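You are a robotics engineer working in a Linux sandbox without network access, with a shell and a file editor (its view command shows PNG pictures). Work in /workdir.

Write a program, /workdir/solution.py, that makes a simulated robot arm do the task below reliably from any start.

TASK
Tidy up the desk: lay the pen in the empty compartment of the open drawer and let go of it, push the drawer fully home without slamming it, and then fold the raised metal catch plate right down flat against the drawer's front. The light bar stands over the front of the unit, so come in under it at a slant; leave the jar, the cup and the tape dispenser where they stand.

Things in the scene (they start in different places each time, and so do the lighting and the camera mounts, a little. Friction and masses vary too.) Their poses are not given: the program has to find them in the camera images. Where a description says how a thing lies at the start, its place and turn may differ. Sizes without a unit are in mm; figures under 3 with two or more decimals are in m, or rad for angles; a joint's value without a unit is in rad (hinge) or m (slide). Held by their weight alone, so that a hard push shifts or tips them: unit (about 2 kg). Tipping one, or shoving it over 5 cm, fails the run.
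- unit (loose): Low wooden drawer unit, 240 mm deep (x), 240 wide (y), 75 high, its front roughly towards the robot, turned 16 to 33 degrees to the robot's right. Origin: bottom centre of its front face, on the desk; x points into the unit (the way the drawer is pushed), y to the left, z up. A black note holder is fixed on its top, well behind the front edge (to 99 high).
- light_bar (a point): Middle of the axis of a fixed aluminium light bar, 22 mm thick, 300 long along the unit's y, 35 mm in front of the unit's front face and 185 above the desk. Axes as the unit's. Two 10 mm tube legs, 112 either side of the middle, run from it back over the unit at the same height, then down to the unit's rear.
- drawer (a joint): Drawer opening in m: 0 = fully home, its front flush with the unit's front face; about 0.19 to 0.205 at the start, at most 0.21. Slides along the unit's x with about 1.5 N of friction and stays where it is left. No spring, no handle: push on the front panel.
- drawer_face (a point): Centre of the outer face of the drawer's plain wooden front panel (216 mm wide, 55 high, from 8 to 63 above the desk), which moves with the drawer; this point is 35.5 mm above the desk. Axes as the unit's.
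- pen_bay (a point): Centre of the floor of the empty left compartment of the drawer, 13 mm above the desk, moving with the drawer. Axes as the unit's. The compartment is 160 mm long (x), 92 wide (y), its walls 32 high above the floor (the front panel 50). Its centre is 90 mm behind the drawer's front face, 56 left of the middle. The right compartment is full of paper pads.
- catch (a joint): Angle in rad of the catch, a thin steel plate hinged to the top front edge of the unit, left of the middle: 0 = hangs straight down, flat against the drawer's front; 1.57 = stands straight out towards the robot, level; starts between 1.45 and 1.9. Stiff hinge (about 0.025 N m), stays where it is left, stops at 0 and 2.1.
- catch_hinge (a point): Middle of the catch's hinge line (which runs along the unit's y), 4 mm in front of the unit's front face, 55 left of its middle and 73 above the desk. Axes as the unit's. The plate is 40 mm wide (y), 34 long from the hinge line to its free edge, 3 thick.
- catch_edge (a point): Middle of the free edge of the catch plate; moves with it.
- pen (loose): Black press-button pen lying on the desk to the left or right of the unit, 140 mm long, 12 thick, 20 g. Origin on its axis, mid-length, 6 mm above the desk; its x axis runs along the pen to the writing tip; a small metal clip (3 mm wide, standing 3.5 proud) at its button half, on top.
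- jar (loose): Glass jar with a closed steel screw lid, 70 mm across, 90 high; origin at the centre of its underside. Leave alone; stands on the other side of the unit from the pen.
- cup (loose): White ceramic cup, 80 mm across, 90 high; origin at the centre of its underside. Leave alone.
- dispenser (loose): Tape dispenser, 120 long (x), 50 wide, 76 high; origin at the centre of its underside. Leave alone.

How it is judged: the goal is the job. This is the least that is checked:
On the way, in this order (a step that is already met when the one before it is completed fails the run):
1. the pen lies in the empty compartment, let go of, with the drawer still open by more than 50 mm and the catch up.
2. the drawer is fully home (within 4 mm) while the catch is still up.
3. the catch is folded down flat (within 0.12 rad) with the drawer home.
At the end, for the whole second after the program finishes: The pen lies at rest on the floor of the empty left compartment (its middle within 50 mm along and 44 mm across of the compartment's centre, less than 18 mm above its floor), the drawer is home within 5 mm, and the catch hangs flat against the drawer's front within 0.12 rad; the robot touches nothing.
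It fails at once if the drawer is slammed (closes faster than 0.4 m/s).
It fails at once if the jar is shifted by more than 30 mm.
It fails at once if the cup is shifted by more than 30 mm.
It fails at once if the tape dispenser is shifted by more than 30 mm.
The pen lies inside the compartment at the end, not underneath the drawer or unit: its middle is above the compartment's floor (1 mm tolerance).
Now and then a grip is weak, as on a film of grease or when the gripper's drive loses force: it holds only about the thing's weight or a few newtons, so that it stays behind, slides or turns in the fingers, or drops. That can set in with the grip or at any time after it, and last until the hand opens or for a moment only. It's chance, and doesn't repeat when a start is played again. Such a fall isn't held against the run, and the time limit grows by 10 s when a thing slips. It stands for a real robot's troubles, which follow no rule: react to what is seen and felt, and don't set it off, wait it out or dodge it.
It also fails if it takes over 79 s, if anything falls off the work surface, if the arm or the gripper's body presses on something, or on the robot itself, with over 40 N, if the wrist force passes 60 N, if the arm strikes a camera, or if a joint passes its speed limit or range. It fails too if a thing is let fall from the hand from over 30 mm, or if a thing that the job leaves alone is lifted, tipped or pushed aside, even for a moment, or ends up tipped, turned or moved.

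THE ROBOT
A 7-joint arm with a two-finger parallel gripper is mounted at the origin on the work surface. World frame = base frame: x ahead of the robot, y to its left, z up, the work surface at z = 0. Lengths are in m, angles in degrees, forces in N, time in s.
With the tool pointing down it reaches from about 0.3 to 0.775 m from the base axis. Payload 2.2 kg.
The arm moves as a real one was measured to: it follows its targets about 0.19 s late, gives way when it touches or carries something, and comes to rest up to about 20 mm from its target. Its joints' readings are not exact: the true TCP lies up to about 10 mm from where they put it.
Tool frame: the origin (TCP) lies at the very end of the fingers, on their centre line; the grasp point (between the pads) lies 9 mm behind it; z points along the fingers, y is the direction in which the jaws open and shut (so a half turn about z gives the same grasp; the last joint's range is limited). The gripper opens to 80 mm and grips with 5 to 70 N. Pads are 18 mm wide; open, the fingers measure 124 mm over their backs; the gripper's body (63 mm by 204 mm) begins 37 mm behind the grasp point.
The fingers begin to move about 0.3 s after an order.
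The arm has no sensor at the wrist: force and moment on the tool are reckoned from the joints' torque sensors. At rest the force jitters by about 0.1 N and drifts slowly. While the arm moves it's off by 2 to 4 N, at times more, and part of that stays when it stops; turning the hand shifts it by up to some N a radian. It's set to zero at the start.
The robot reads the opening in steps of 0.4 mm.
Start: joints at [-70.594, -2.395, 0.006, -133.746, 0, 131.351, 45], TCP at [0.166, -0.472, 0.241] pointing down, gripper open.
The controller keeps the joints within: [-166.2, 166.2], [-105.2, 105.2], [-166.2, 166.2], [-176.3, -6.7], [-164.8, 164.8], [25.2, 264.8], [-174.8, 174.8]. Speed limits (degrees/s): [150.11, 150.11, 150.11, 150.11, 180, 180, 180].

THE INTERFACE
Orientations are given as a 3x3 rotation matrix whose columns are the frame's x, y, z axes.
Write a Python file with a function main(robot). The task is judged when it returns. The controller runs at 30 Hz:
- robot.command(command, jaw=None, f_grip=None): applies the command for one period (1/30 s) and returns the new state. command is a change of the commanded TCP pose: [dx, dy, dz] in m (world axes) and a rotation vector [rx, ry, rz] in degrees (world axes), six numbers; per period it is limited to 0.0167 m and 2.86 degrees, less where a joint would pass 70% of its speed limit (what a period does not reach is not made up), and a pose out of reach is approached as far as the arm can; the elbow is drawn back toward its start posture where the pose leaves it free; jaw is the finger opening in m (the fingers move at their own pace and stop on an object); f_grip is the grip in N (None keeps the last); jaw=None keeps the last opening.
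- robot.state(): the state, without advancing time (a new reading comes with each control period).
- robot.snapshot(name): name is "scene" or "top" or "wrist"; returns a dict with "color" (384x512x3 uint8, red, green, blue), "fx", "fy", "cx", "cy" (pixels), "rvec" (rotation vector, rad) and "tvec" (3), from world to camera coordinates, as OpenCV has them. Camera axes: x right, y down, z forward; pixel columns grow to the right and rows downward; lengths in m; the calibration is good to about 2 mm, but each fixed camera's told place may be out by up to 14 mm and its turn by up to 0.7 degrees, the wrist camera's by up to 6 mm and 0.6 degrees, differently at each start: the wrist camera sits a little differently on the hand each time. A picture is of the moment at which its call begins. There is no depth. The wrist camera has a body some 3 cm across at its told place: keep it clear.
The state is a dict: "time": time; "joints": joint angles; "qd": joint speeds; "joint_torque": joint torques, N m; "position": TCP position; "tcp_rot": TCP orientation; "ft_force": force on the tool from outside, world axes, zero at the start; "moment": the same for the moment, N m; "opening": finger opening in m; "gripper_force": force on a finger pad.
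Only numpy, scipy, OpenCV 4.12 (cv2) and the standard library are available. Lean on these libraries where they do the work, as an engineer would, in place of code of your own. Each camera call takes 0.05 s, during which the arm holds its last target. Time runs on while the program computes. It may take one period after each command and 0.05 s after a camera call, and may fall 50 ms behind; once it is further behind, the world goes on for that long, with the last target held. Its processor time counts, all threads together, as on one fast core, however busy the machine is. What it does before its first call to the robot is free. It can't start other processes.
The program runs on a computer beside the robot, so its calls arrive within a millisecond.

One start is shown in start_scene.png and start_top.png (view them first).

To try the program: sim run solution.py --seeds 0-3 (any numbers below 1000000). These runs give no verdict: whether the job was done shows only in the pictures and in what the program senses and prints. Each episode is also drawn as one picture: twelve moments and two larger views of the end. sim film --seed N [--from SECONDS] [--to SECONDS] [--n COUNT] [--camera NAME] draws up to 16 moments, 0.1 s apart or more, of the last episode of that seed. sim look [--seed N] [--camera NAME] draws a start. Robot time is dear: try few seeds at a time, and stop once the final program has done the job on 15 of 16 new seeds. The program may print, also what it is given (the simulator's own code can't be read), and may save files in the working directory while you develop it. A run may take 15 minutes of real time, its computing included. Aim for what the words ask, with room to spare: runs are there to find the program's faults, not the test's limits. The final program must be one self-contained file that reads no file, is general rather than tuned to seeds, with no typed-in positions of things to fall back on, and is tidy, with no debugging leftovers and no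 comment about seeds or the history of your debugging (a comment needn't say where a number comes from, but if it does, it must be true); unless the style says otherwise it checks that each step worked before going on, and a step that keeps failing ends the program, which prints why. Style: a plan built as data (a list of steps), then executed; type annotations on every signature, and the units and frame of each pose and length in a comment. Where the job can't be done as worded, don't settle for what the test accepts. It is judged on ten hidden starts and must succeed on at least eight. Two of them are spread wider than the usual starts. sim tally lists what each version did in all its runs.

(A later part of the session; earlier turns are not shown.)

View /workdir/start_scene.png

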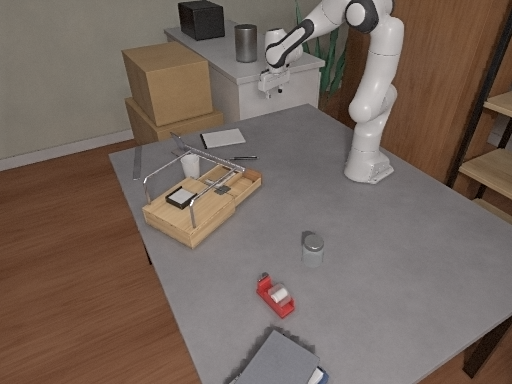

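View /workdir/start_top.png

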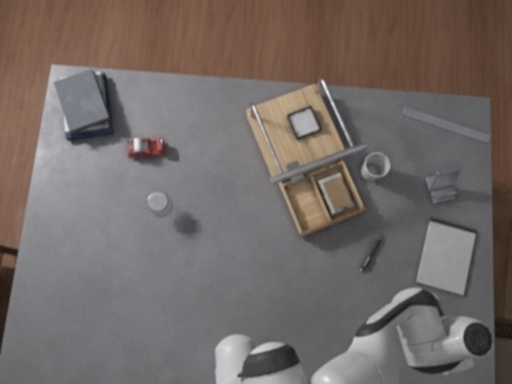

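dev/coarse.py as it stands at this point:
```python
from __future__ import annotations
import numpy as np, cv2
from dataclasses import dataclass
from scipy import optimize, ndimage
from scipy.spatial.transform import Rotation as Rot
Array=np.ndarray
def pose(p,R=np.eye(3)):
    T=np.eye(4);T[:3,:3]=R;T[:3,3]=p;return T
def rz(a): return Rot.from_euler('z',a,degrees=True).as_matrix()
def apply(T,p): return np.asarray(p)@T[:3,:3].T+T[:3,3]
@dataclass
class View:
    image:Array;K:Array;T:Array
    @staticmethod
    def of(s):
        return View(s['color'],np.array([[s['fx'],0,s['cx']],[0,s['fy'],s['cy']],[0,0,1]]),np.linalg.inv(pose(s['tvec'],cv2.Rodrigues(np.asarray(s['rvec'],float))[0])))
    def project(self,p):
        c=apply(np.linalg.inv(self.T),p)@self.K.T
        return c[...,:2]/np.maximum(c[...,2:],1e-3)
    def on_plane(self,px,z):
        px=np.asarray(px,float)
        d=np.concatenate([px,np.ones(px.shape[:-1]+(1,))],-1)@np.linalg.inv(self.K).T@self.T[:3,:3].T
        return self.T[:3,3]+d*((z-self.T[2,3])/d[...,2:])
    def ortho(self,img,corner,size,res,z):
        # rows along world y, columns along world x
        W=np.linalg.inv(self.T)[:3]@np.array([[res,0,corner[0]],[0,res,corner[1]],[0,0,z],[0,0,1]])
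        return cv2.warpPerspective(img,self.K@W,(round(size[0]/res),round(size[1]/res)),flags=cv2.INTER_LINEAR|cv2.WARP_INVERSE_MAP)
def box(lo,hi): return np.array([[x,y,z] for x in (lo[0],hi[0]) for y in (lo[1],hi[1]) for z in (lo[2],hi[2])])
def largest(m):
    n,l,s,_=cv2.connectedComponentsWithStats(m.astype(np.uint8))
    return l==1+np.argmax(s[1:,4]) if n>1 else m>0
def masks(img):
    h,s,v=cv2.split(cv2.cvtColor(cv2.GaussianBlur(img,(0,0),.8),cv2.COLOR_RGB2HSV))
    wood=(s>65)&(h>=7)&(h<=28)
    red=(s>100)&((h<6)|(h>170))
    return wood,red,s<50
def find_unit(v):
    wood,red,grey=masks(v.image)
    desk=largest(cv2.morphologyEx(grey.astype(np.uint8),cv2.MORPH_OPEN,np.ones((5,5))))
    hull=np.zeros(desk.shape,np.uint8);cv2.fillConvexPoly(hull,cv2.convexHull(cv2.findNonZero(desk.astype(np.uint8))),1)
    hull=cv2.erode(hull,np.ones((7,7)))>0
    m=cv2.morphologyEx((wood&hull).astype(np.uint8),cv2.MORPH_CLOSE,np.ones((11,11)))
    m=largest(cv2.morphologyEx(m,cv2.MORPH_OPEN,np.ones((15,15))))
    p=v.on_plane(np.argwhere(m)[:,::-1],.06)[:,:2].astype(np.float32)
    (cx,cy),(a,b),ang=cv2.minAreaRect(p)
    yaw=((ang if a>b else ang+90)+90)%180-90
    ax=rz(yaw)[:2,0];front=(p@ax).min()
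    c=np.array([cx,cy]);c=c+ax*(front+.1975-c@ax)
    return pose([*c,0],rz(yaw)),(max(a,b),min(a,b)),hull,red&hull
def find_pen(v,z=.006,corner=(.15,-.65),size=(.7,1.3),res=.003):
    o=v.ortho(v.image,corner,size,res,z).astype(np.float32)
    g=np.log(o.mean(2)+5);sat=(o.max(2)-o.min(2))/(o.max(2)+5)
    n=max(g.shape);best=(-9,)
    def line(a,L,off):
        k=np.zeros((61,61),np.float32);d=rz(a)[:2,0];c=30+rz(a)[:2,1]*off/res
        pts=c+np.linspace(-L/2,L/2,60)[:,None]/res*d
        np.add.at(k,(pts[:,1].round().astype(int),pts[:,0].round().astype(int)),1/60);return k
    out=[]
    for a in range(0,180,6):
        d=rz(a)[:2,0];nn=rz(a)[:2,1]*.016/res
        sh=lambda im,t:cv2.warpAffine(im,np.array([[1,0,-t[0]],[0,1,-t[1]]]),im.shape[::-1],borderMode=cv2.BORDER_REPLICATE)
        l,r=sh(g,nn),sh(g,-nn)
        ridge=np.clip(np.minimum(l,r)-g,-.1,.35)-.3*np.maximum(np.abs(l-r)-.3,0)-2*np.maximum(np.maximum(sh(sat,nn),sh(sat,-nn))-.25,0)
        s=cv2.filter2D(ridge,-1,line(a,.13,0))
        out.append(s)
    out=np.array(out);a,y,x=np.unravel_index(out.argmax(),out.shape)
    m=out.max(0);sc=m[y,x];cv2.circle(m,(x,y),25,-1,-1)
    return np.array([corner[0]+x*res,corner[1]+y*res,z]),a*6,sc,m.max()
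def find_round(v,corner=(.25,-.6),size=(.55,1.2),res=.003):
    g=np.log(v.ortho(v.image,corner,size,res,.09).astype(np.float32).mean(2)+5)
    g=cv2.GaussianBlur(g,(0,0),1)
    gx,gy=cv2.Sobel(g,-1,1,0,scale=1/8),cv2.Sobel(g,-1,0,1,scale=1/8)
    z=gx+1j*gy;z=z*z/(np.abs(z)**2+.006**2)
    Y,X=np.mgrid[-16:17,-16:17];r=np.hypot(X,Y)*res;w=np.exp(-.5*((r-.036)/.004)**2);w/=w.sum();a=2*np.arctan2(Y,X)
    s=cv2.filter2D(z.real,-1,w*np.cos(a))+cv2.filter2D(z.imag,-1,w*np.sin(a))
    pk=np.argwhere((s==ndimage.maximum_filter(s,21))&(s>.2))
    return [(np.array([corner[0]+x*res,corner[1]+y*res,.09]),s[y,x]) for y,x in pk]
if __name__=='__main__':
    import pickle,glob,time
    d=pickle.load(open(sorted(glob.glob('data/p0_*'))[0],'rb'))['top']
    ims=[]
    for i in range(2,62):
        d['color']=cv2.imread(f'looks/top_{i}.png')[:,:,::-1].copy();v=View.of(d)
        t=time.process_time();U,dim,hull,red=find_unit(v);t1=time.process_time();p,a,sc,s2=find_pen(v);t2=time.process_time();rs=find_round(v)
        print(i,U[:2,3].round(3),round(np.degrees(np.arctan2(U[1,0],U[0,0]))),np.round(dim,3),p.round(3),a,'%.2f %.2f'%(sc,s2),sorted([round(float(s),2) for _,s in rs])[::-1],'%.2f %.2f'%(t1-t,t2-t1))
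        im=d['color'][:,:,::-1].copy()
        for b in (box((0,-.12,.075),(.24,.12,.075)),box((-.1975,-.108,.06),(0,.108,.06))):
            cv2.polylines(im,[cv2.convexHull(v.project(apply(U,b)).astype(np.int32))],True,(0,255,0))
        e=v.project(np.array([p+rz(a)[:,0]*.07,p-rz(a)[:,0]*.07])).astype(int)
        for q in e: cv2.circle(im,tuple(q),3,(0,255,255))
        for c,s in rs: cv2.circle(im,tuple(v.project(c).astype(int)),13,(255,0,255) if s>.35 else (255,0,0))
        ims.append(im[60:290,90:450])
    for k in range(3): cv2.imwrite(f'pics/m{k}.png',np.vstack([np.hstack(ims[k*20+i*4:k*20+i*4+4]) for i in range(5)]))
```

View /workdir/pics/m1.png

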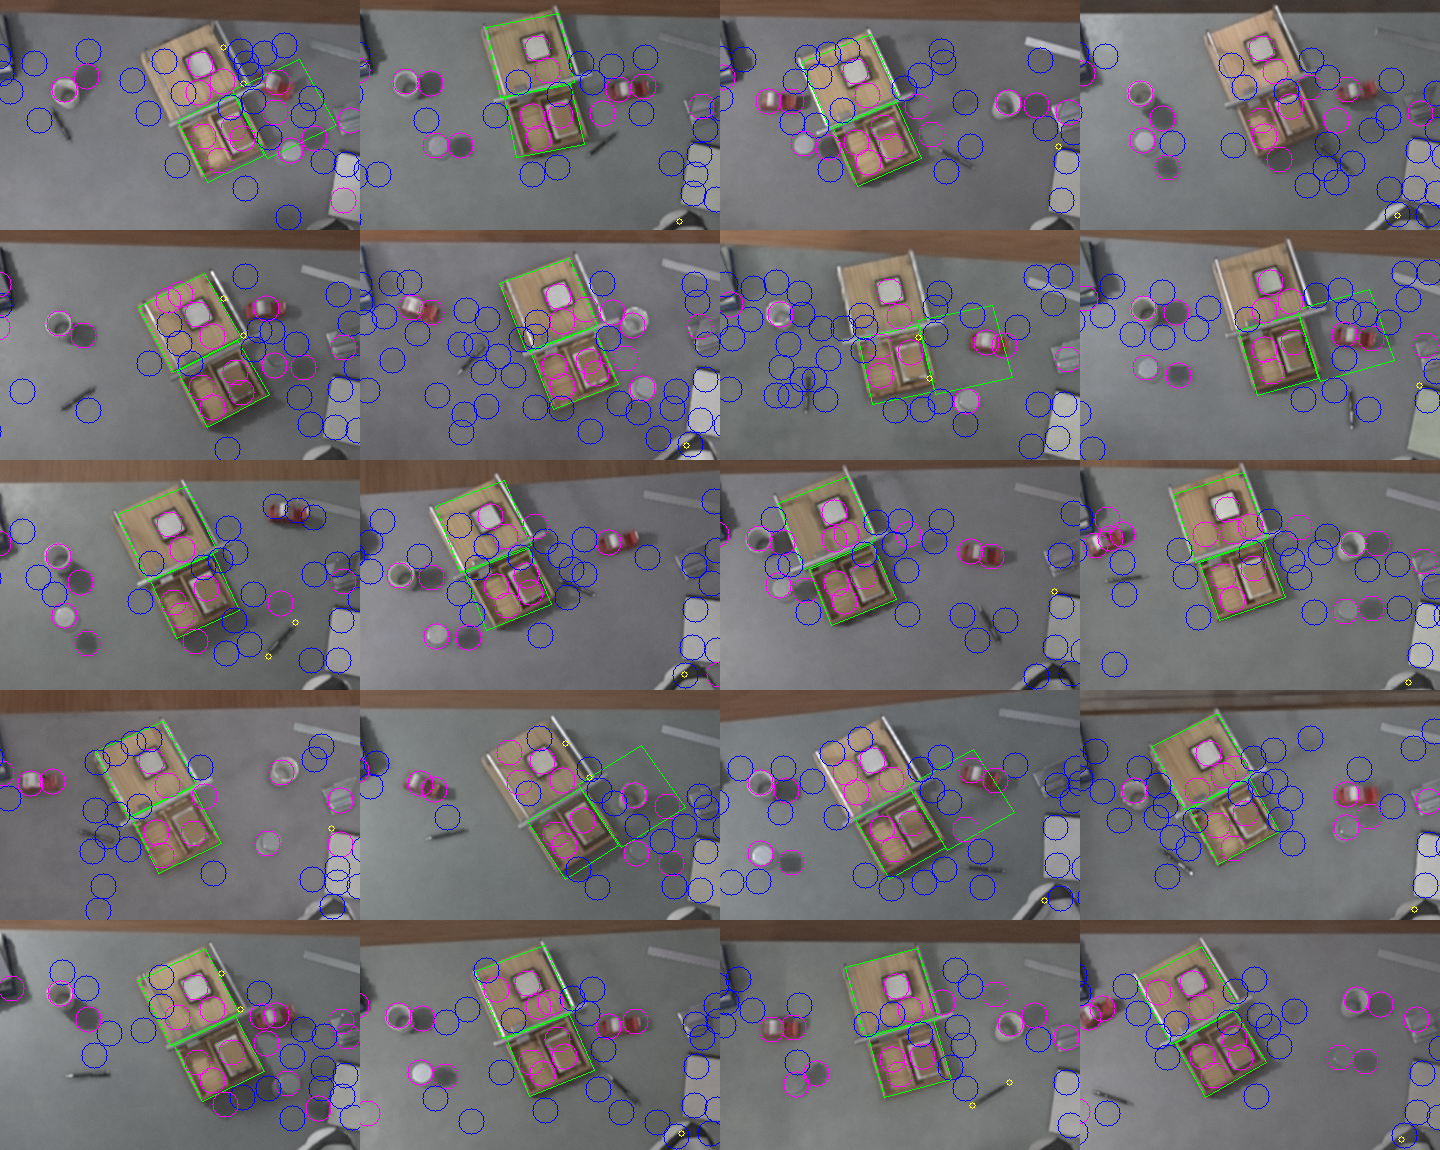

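```bash
cd /workdir; python3 - <<'E'
s=open('dev/coarse.py').read()
a=s.index('def masks');b=s.index("if __name__")
s=s[:a]+'''
RES=.003;CORNER=np.array([.1,-.7]);SIZE=(.9,1.4)
def omap(v,img,z,res=RES): return v.ortho(img,CORNER,SIZE,res,z)
def cell(x,y,z,res=RES): return np.array([CORNER[0]+x*res,CORNER[1]+y*res,z])
def masks(img):
    h,s,v=cv2.split(cv2.cvtColor(cv2.GaussianBlur(img,(0,0),.8),cv2.COLOR_RGB2HSV))
    return (s>65)&(h>=7)&(h<=28),(s>100)&((h<6)|(h>170))
def outline(p,grow=0.):
    return (p[...,0]>-.1975-grow)&(p[...,0]<.24)&(np.abs(p[...,1])<np.where(p[...,0]>-grow,.12,.108)+grow)
def find_unit(v):
    wood,red=masks(v.image);res=.005
    m=omap(v,wood.astype(np.float32),.065,res)
    Y,X=np.mgrid[-60:61,-60:61]*res;g=np.dstack([X,Y]);sc=[];yaws=np.arange(-10,62,2)
    for a in yaws:
        p=g@rz(a)[:2,:2];inner=outline(p)&~outline(p,-.03);outer=outline(p,.03)&~outline(p)&(p[...,0]<.15)
        sc.append(cv2.filter2D(m,-1,(inner/inner.sum()-outer/outer.sum()).astype(np.float32),borderType=cv2.BORDER_CONSTANT))
    sc=np.array(sc);a,y,x=np.unravel_index(sc.argmax(),sc.shape)
    return pose(cell(x,y,0,res),rz(yaws[a])),sc.max()
def shade(v,z):
    o=omap(v,v.image,z);g=cv2.cvtColor(o,cv2.COLOR_RGB2GRAY)
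    return np.log((g+5.)/(cv2.medianBlur(g,91)+5.)).astype(np.float32)
def on_unit(U,grow):
    Y,X=np.mgrid[:round(SIZE[1]/RES),:round(SIZE[0]/RES)]*RES
    return outline((np.dstack([X,Y])+CORNER-U[:2,3])@U[:2,:2],grow)
def find_pen(v,U,z=.006):
    g=shade(v,z);off=~on_unit(U,0.)
    bright=cv2.dilate(np.clip(cv2.blur(g,(5,5))-.12,0,.3),np.ones((5,5)))
    out=[];Y,X=np.mgrid[-30:31,-30:31]*RES
    for a in range(0,180,6):
        nn=rz(a)[:2,1]*.015/RES
        sh=lambda im,t:cv2.warpAffine(im,np.array([[1,0,-t[0]],[0,1,-t[1]]]),im.shape[::-1],borderMode=cv2.BORDER_REPLICATE)
        ridge=np.clip(np.minimum(sh(g,nn),sh(g,-nn))-g,-.1,.3)*off-2*np.maximum(sh(bright,nn),sh(bright,-nn))
        p=np.abs(np.dstack([X,Y])@rz(a)[:2,:2]);k=((p[...,1]<.003)&(p[...,0]<.065)).astype(np.float32)
        out.append(cv2.filter2D(ridge,-1,k/k.sum()))
    out=np.array(out);a,y,x=np.unravel_index(out.argmax(),out.shape)
    m=out.max(0);sc=m[y,x];cv2.circle(m,(x,y),25,-1,-1)
    return cell(x,y,z),a*6,sc,m.max()
def find_round(v,U):
    g=cv2.GaussianBlur(shade(v,.09),(0,0),1)
    z=cv2.Sobel(g,-1,1,0,scale=1/8)+1j*cv2.Sobel(g,-1,0,1,scale=1/8);z=z*z/(np.abs(z)**2+.006**2)
    Y,X=np.mgrid[-16:17,-16:17]*RES;r=np.hypot(X,Y);w=np.exp(-.5*((r-.036)/.004)**2);w/=w.sum();a=2*np.arctan2(Y,X)
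    s=cv2.filter2D(z.real,-1,w*np.cos(a))+cv2.filter2D(z.imag,-1,w*np.sin(a))
    s*=(cv2.filter2D(g,-1,w)>-.07)&~on_unit(U,.03)
    pk=np.argwhere((s==ndimage.maximum_filter(s,21))&(s>.4))
    return [(cell(x,y,.09),s[y,x]) for y,x in pk]
'''+s[b:]
s=s.replace("U,dim,hull,red=find_unit(v)","U,dim=find_unit(v)").replace("find_pen(v);","find_pen(v,U);").replace("find_round(v)\n","find_round(v,U)\n").replace("s>.35","s>.5")
s=s.replace("p.round(3),a,","p[:2].round(2),").replace(",sorted([round(float(s),2) for _,s in rs])[::-1],'%.2f %.2f'%(t1-t,t2-t1)","")
open('dev/coarse.py','w').write(s)
E
python3 dev/coarse.py
```

View /workdir/pics/m1.png

```text
2 [0.63  0.035] 20 0.628 [0.82 0.58] 0.30 0.27
3 [ 0.675 -0.08 ] 24 0.594 [0.89 0.52] 0.30 0.26
4 [0.61 0.1 ] 12 0.62 [0.89 0.51] 0.30 0.30
5 [0.655 0.005] 24 0.538 [0.81 0.58] 0.30 0.28
6 [0.615 0.095] 20 0.601 [0.86 0.56] 0.30 0.26
7 [0.665 0.03 ] 12 0.657 [0.91 0.51] 0.30 0.28
8 [0.565 0.005] 32 0.585 [0.82 0.59] 0.30 0.23
9 [ 0.58 -0.1 ] 30 0.681 [0.83 0.56] 0.30 0.26
10 [0.675 0.035] 14 0.635 [0.92 0.56] 0.30 0.27
11 [ 0.56  -0.095] 12 0.648 [0.87 0.52] 0.30 0.29
12 [0.59 0.  ] 20 0.584 [ 0.73 -0.09] 0.29 0.28
13 [ 0.635 -0.04 ] 20 0.552 [0.86 0.55] 0.30 0.27
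14 [0.64 0.07] 30 0.535 [0.89 0.56] 0.30 0.29
15 [ 0.625 -0.045] 14 0.529 [ 0.55 -0.18] 0.26 0.22
16 [0.635 0.05 ] 16 0.631 [0.74 0.57] 0.29 0.28
17 [0.84  0.055] 18 0.509 [0.88 0.53] 0.30 0.27
18 [0.63 0.07] 14 0.593 [0.89 0.52] 0.30 0.27
19 [ 0.635 -0.035] 16 0.608 [0.84 0.57] 0.26 0.25
20 [ 0.615 -0.025] 24 0.553 [0.88 0.57] 0.30 0.28
21 [0.59  0.155] 22 0.607 [0.78 0.61] 0.29 0.28
22 [ 0.605 -0.125] 24 0.572 [0.87 0.52] 0.30 0.28
23 [ 0.665 -0.03 ] 16 0.562 [0.89 0.54] 0.30 0.26
24 [0.585 0.08 ] 22 0.658 [0.88 0.53] 0.30 0.27
25 [ 0.675 -0.055] 22 0.55 [0.87 0.55] 0.30 0.24
26 [ 0.545 -0.12 ] 26 0.592 [0.87 0.54] 0.30 0.28
27 [ 0.6  -0.11] 20 0.662 [0.88 0.53] 0.30 0.21
28 [ 0.625 -0.005] 14 0.552 [0.89 0.52] 0.30 0.26
29 [ 0.65  -0.075] 14 0.578 [0.91 0.51] 0.30 0.28
30 [ 0.605 -0.04 ] 24 0.615 [0.8  0.55] 0.29 0.28
31 [0.64  0.095] 26 0.583 [0.81 0.59] 0.30 0.27
32 [0.655 0.145] 20 0.628 [0.88 0.57] 0.30 0.27
33 [0.66  0.055] 16 0.718 [0.9  0.54] 0.30 0.26
34 [0.59  0.025] 28 0.555 [0.82 0.55] 0.27 0.19
35 [ 0.59 -0.08] 32 0.413 [0.86 0.55] 0.27 0.27
36 [0.59 0.01] 28 0.548 [0.81 0.61] 0.30 0.27
37 [0.625 0.09 ] 26 0.578 [ 0.94 -0.19] 0.30 0.29
38 [ 0.595 -0.115] 26 0.595 [0.89 0.53] 0.30 0.28
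39 [ 0.61  -0.025] 24 0.568 [0.82 0.57] 0.30 0.26
40 [0.815 0.01 ] 14 0.544 [ 0.39 -0.32] 0.29 0.28
41 [0.62  0.125] 26 0.593 [0.88 0.56] 0.30 0.28
42 [0.635 0.01 ] 30 0.624 [0.82 0.6 ] 0.30 0.28
43 [ 0.65  -0.085] 28 0.656 [0.89 0.56] 0.30 0.27
44 [ 0.63 -0.09] 34 0.646 [0.82 0.56] 0.30 0.25
45 [ 0.645 -0.065] 26 0.681 [0.84 0.52] 0.28 0.25
46 [ 0.67  -0.105] 26 0.662 [0.89 0.56] 0.30 0.27
47 [0.61  0.025] 16 0.713 [0.86 0.56] 0.30 0.23
48 [0.6  0.09] 22 0.61 [0.92 0.52] 0.30 0.28
49 [0.645 0.095] 20 0.592 [0.9  0.52] 0.25 0.23
50 [0.61 0.05] 30 0.651 [0.86 0.56] 0.30 0.27
51 [ 0.59 -0.09] 20 0.608 [ 0.45 -0.02] 0.26 0.26
52 [0.595 0.   ] 20 0.633 [0.8  0.59] 0.30 0.24
53 [0.635 0.105] 32 0.606 [0.88 0.59] 0.30 0.28
54 [0.835 0.135] 24 0.547 [0.88 0.56] 0.30 0.26
55 [0.67  0.015] 18 0.582 [0.87 0.54] 0.30 0.29
56 [ 0.645 -0.015] 26 0.673 [0.86 0.57] 0.30 0.28
57 [0.645 0.05 ] 20 0.603 [0.86 0.52] 0.30 0.28
58 [0.62  0.045] 8 0.479 [0.86 0.48] 0.29 0.28
59 [0.65 0.14] 26 0.643 [ 0.58 -0.15] 0.27 0.24
60 [ 0.54  -0.095] 30 0.567 [0.89 0.55] 0.30 0.26
61 [ 0.57  -0.015] 26 0.607 [0.85 0.56] 0.30 0.23
```

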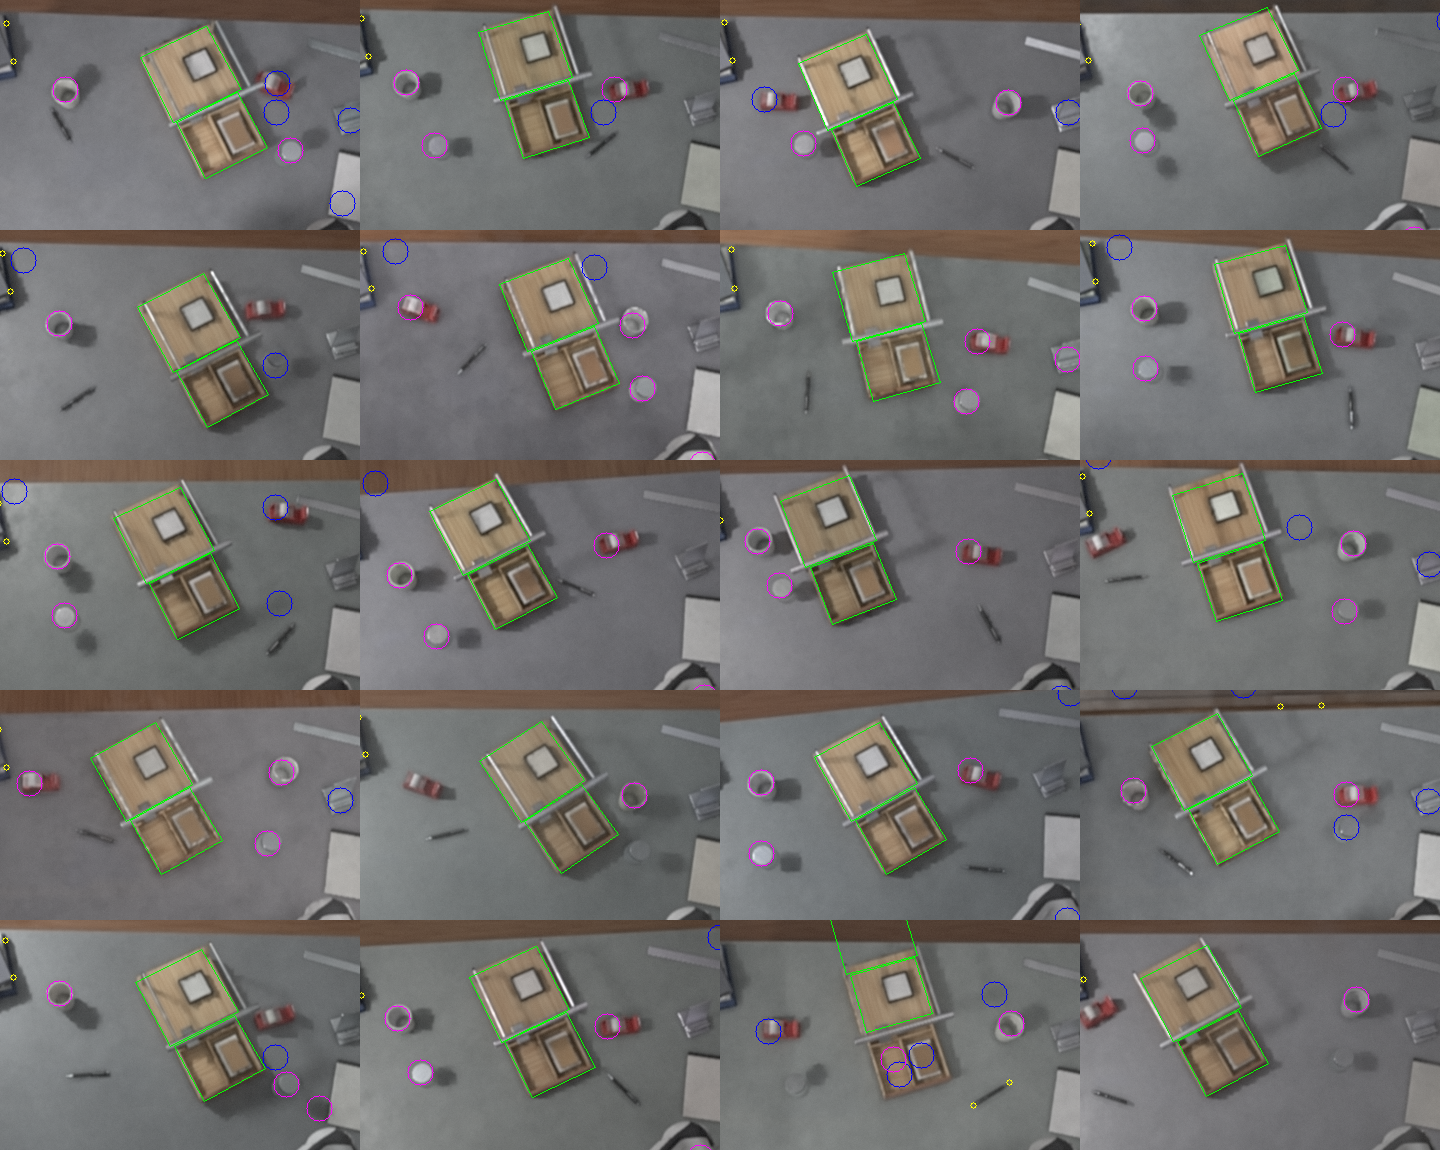

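```bash
cd /workdir; python3 - <<'E'
s=open('dev/coarse.py').read()
s=s.replace('''    wood,red=masks(v.image);res=.005
    m=omap(v,wood.astype(np.float32),.065,res)
''','''    res=.005
    o=omap(v,v.image,.065,res)+5.;warm=np.log(o[...,0]/o[...,2]);m=np.clip((warm-np.median(warm)-.1)/.15,0,1).astype(np.float32)
''').replace("sc=np.array(sc);","sc=np.array(sc)*reach(res);").replace("out=np.array(out);","out=np.array(out)*reach(RES);").replace("off=~on_unit(U,0.)","off=~on_unit(U,0.008)")
s=s.replace("def shade","def reach(res):\n    Y,X=np.mgrid[:round(SIZE[1]/res),:round(SIZE[0]/res)]*res;r=np.hypot(X+CORNER[0],Y+CORNER[1]);return (r>.25)&(r<.78)\ndef shade")
s=s.replace("print(i,","(sc-s2<.1 or dim<.6) and print(i,")
open('dev/coarse.py','w').write(s)
E
python3 dev/coarse.py; python3 -c "
import cv2,numpy as np
cv2.imwrite('pics/m.png',np.vstack([cv2.resize(cv2.imread(f'pics/m{k}.png'),None,fx=.75,fy=.6,interpolation=cv2.INTER_AREA) for k in range(3)]))"
```

View /workdir/pics/m.png

```text
5 [ 0.65  -0.005] 22 0.75 [0.49 0.18] 0.28 0.22
7 [0.66 0.03] 12 0.828 [ 0.41 -0.31] 0.28 0.18
8 [0.56 0.  ] 30 0.727 [ 0.1  -0.44] 0.21 0.21
9 [ 0.575 -0.1  ] 30 0.778 [ 0.55 -0.4 ] 0.26 0.21
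12 [0.59 0.  ] 18 0.79 [ 0.37 -0.22] 0.24 0.23
13 [ 0.63  -0.045] 18 0.764 [0.59 0.21] 0.27 0.22
14 [0.64  0.065] 26 0.743 [ 0.6  -0.09] 0.29 0.27
15 [ 0.625 -0.045] 12 0.743 [ 0.55 -0.18] 0.26 0.17
16 [0.635 0.045] 14 0.806 [ 0.3  -0.22] 0.28 0.26
24 [0.585 0.075] 20 0.804 [ 0.44 -0.22] 0.19 0.13
25 [ 0.67 -0.06] 20 0.772 [ 0.44 -0.28] 0.24 0.15
27 [ 0.59 -0.11] 20 0.777 [0.57 0.17] 0.21 0.16
29 [ 0.65  -0.075] 12 0.744 [ 0.38 -0.32] 0.24 0.15
30 [ 0.605 -0.04 ] 24 0.75 [ 0.37 -0.35] 0.28 0.26
31 [0.64  0.095] 26 0.769 [ 0.54 -0.17] 0.21 0.13
32 [0.65  0.145] 20 0.81 [ 0.42 -0.32] 0.20 0.15
34 [0.59  0.025] 26 0.727 [0.5  0.24] 0.18 0.10
37 [0.62 0.09] 26 0.756 [0.43 0.24] 0.18 0.17
39 [ 0.61  -0.025] 22 0.721 [ 0.4 -0.3] 0.24 0.16
40 [ 0.6  -0.04] 14 0.78 [ 0.39 -0.32] 0.29 0.28
41 [0.615 0.125] 26 0.786 [0.41 0.44] 0.27 0.18
47 [0.61 0.02] 16 0.815 [ 0.1  -0.44] 0.21 0.20
52 [0.595 0.   ] 18 0.783 [0.48 0.26] 0.24 0.19
54 [0.63 0.05] 22 0.728 [ 0.39 -0.38] 0.17 0.14
58 [0.615 0.055] 10 0.759 [ 0.36 -0.33] 0.28 0.26
61 [ 0.565 -0.015] 26 0.762 [ 0.36 -0.22] 0.19 0.11
```

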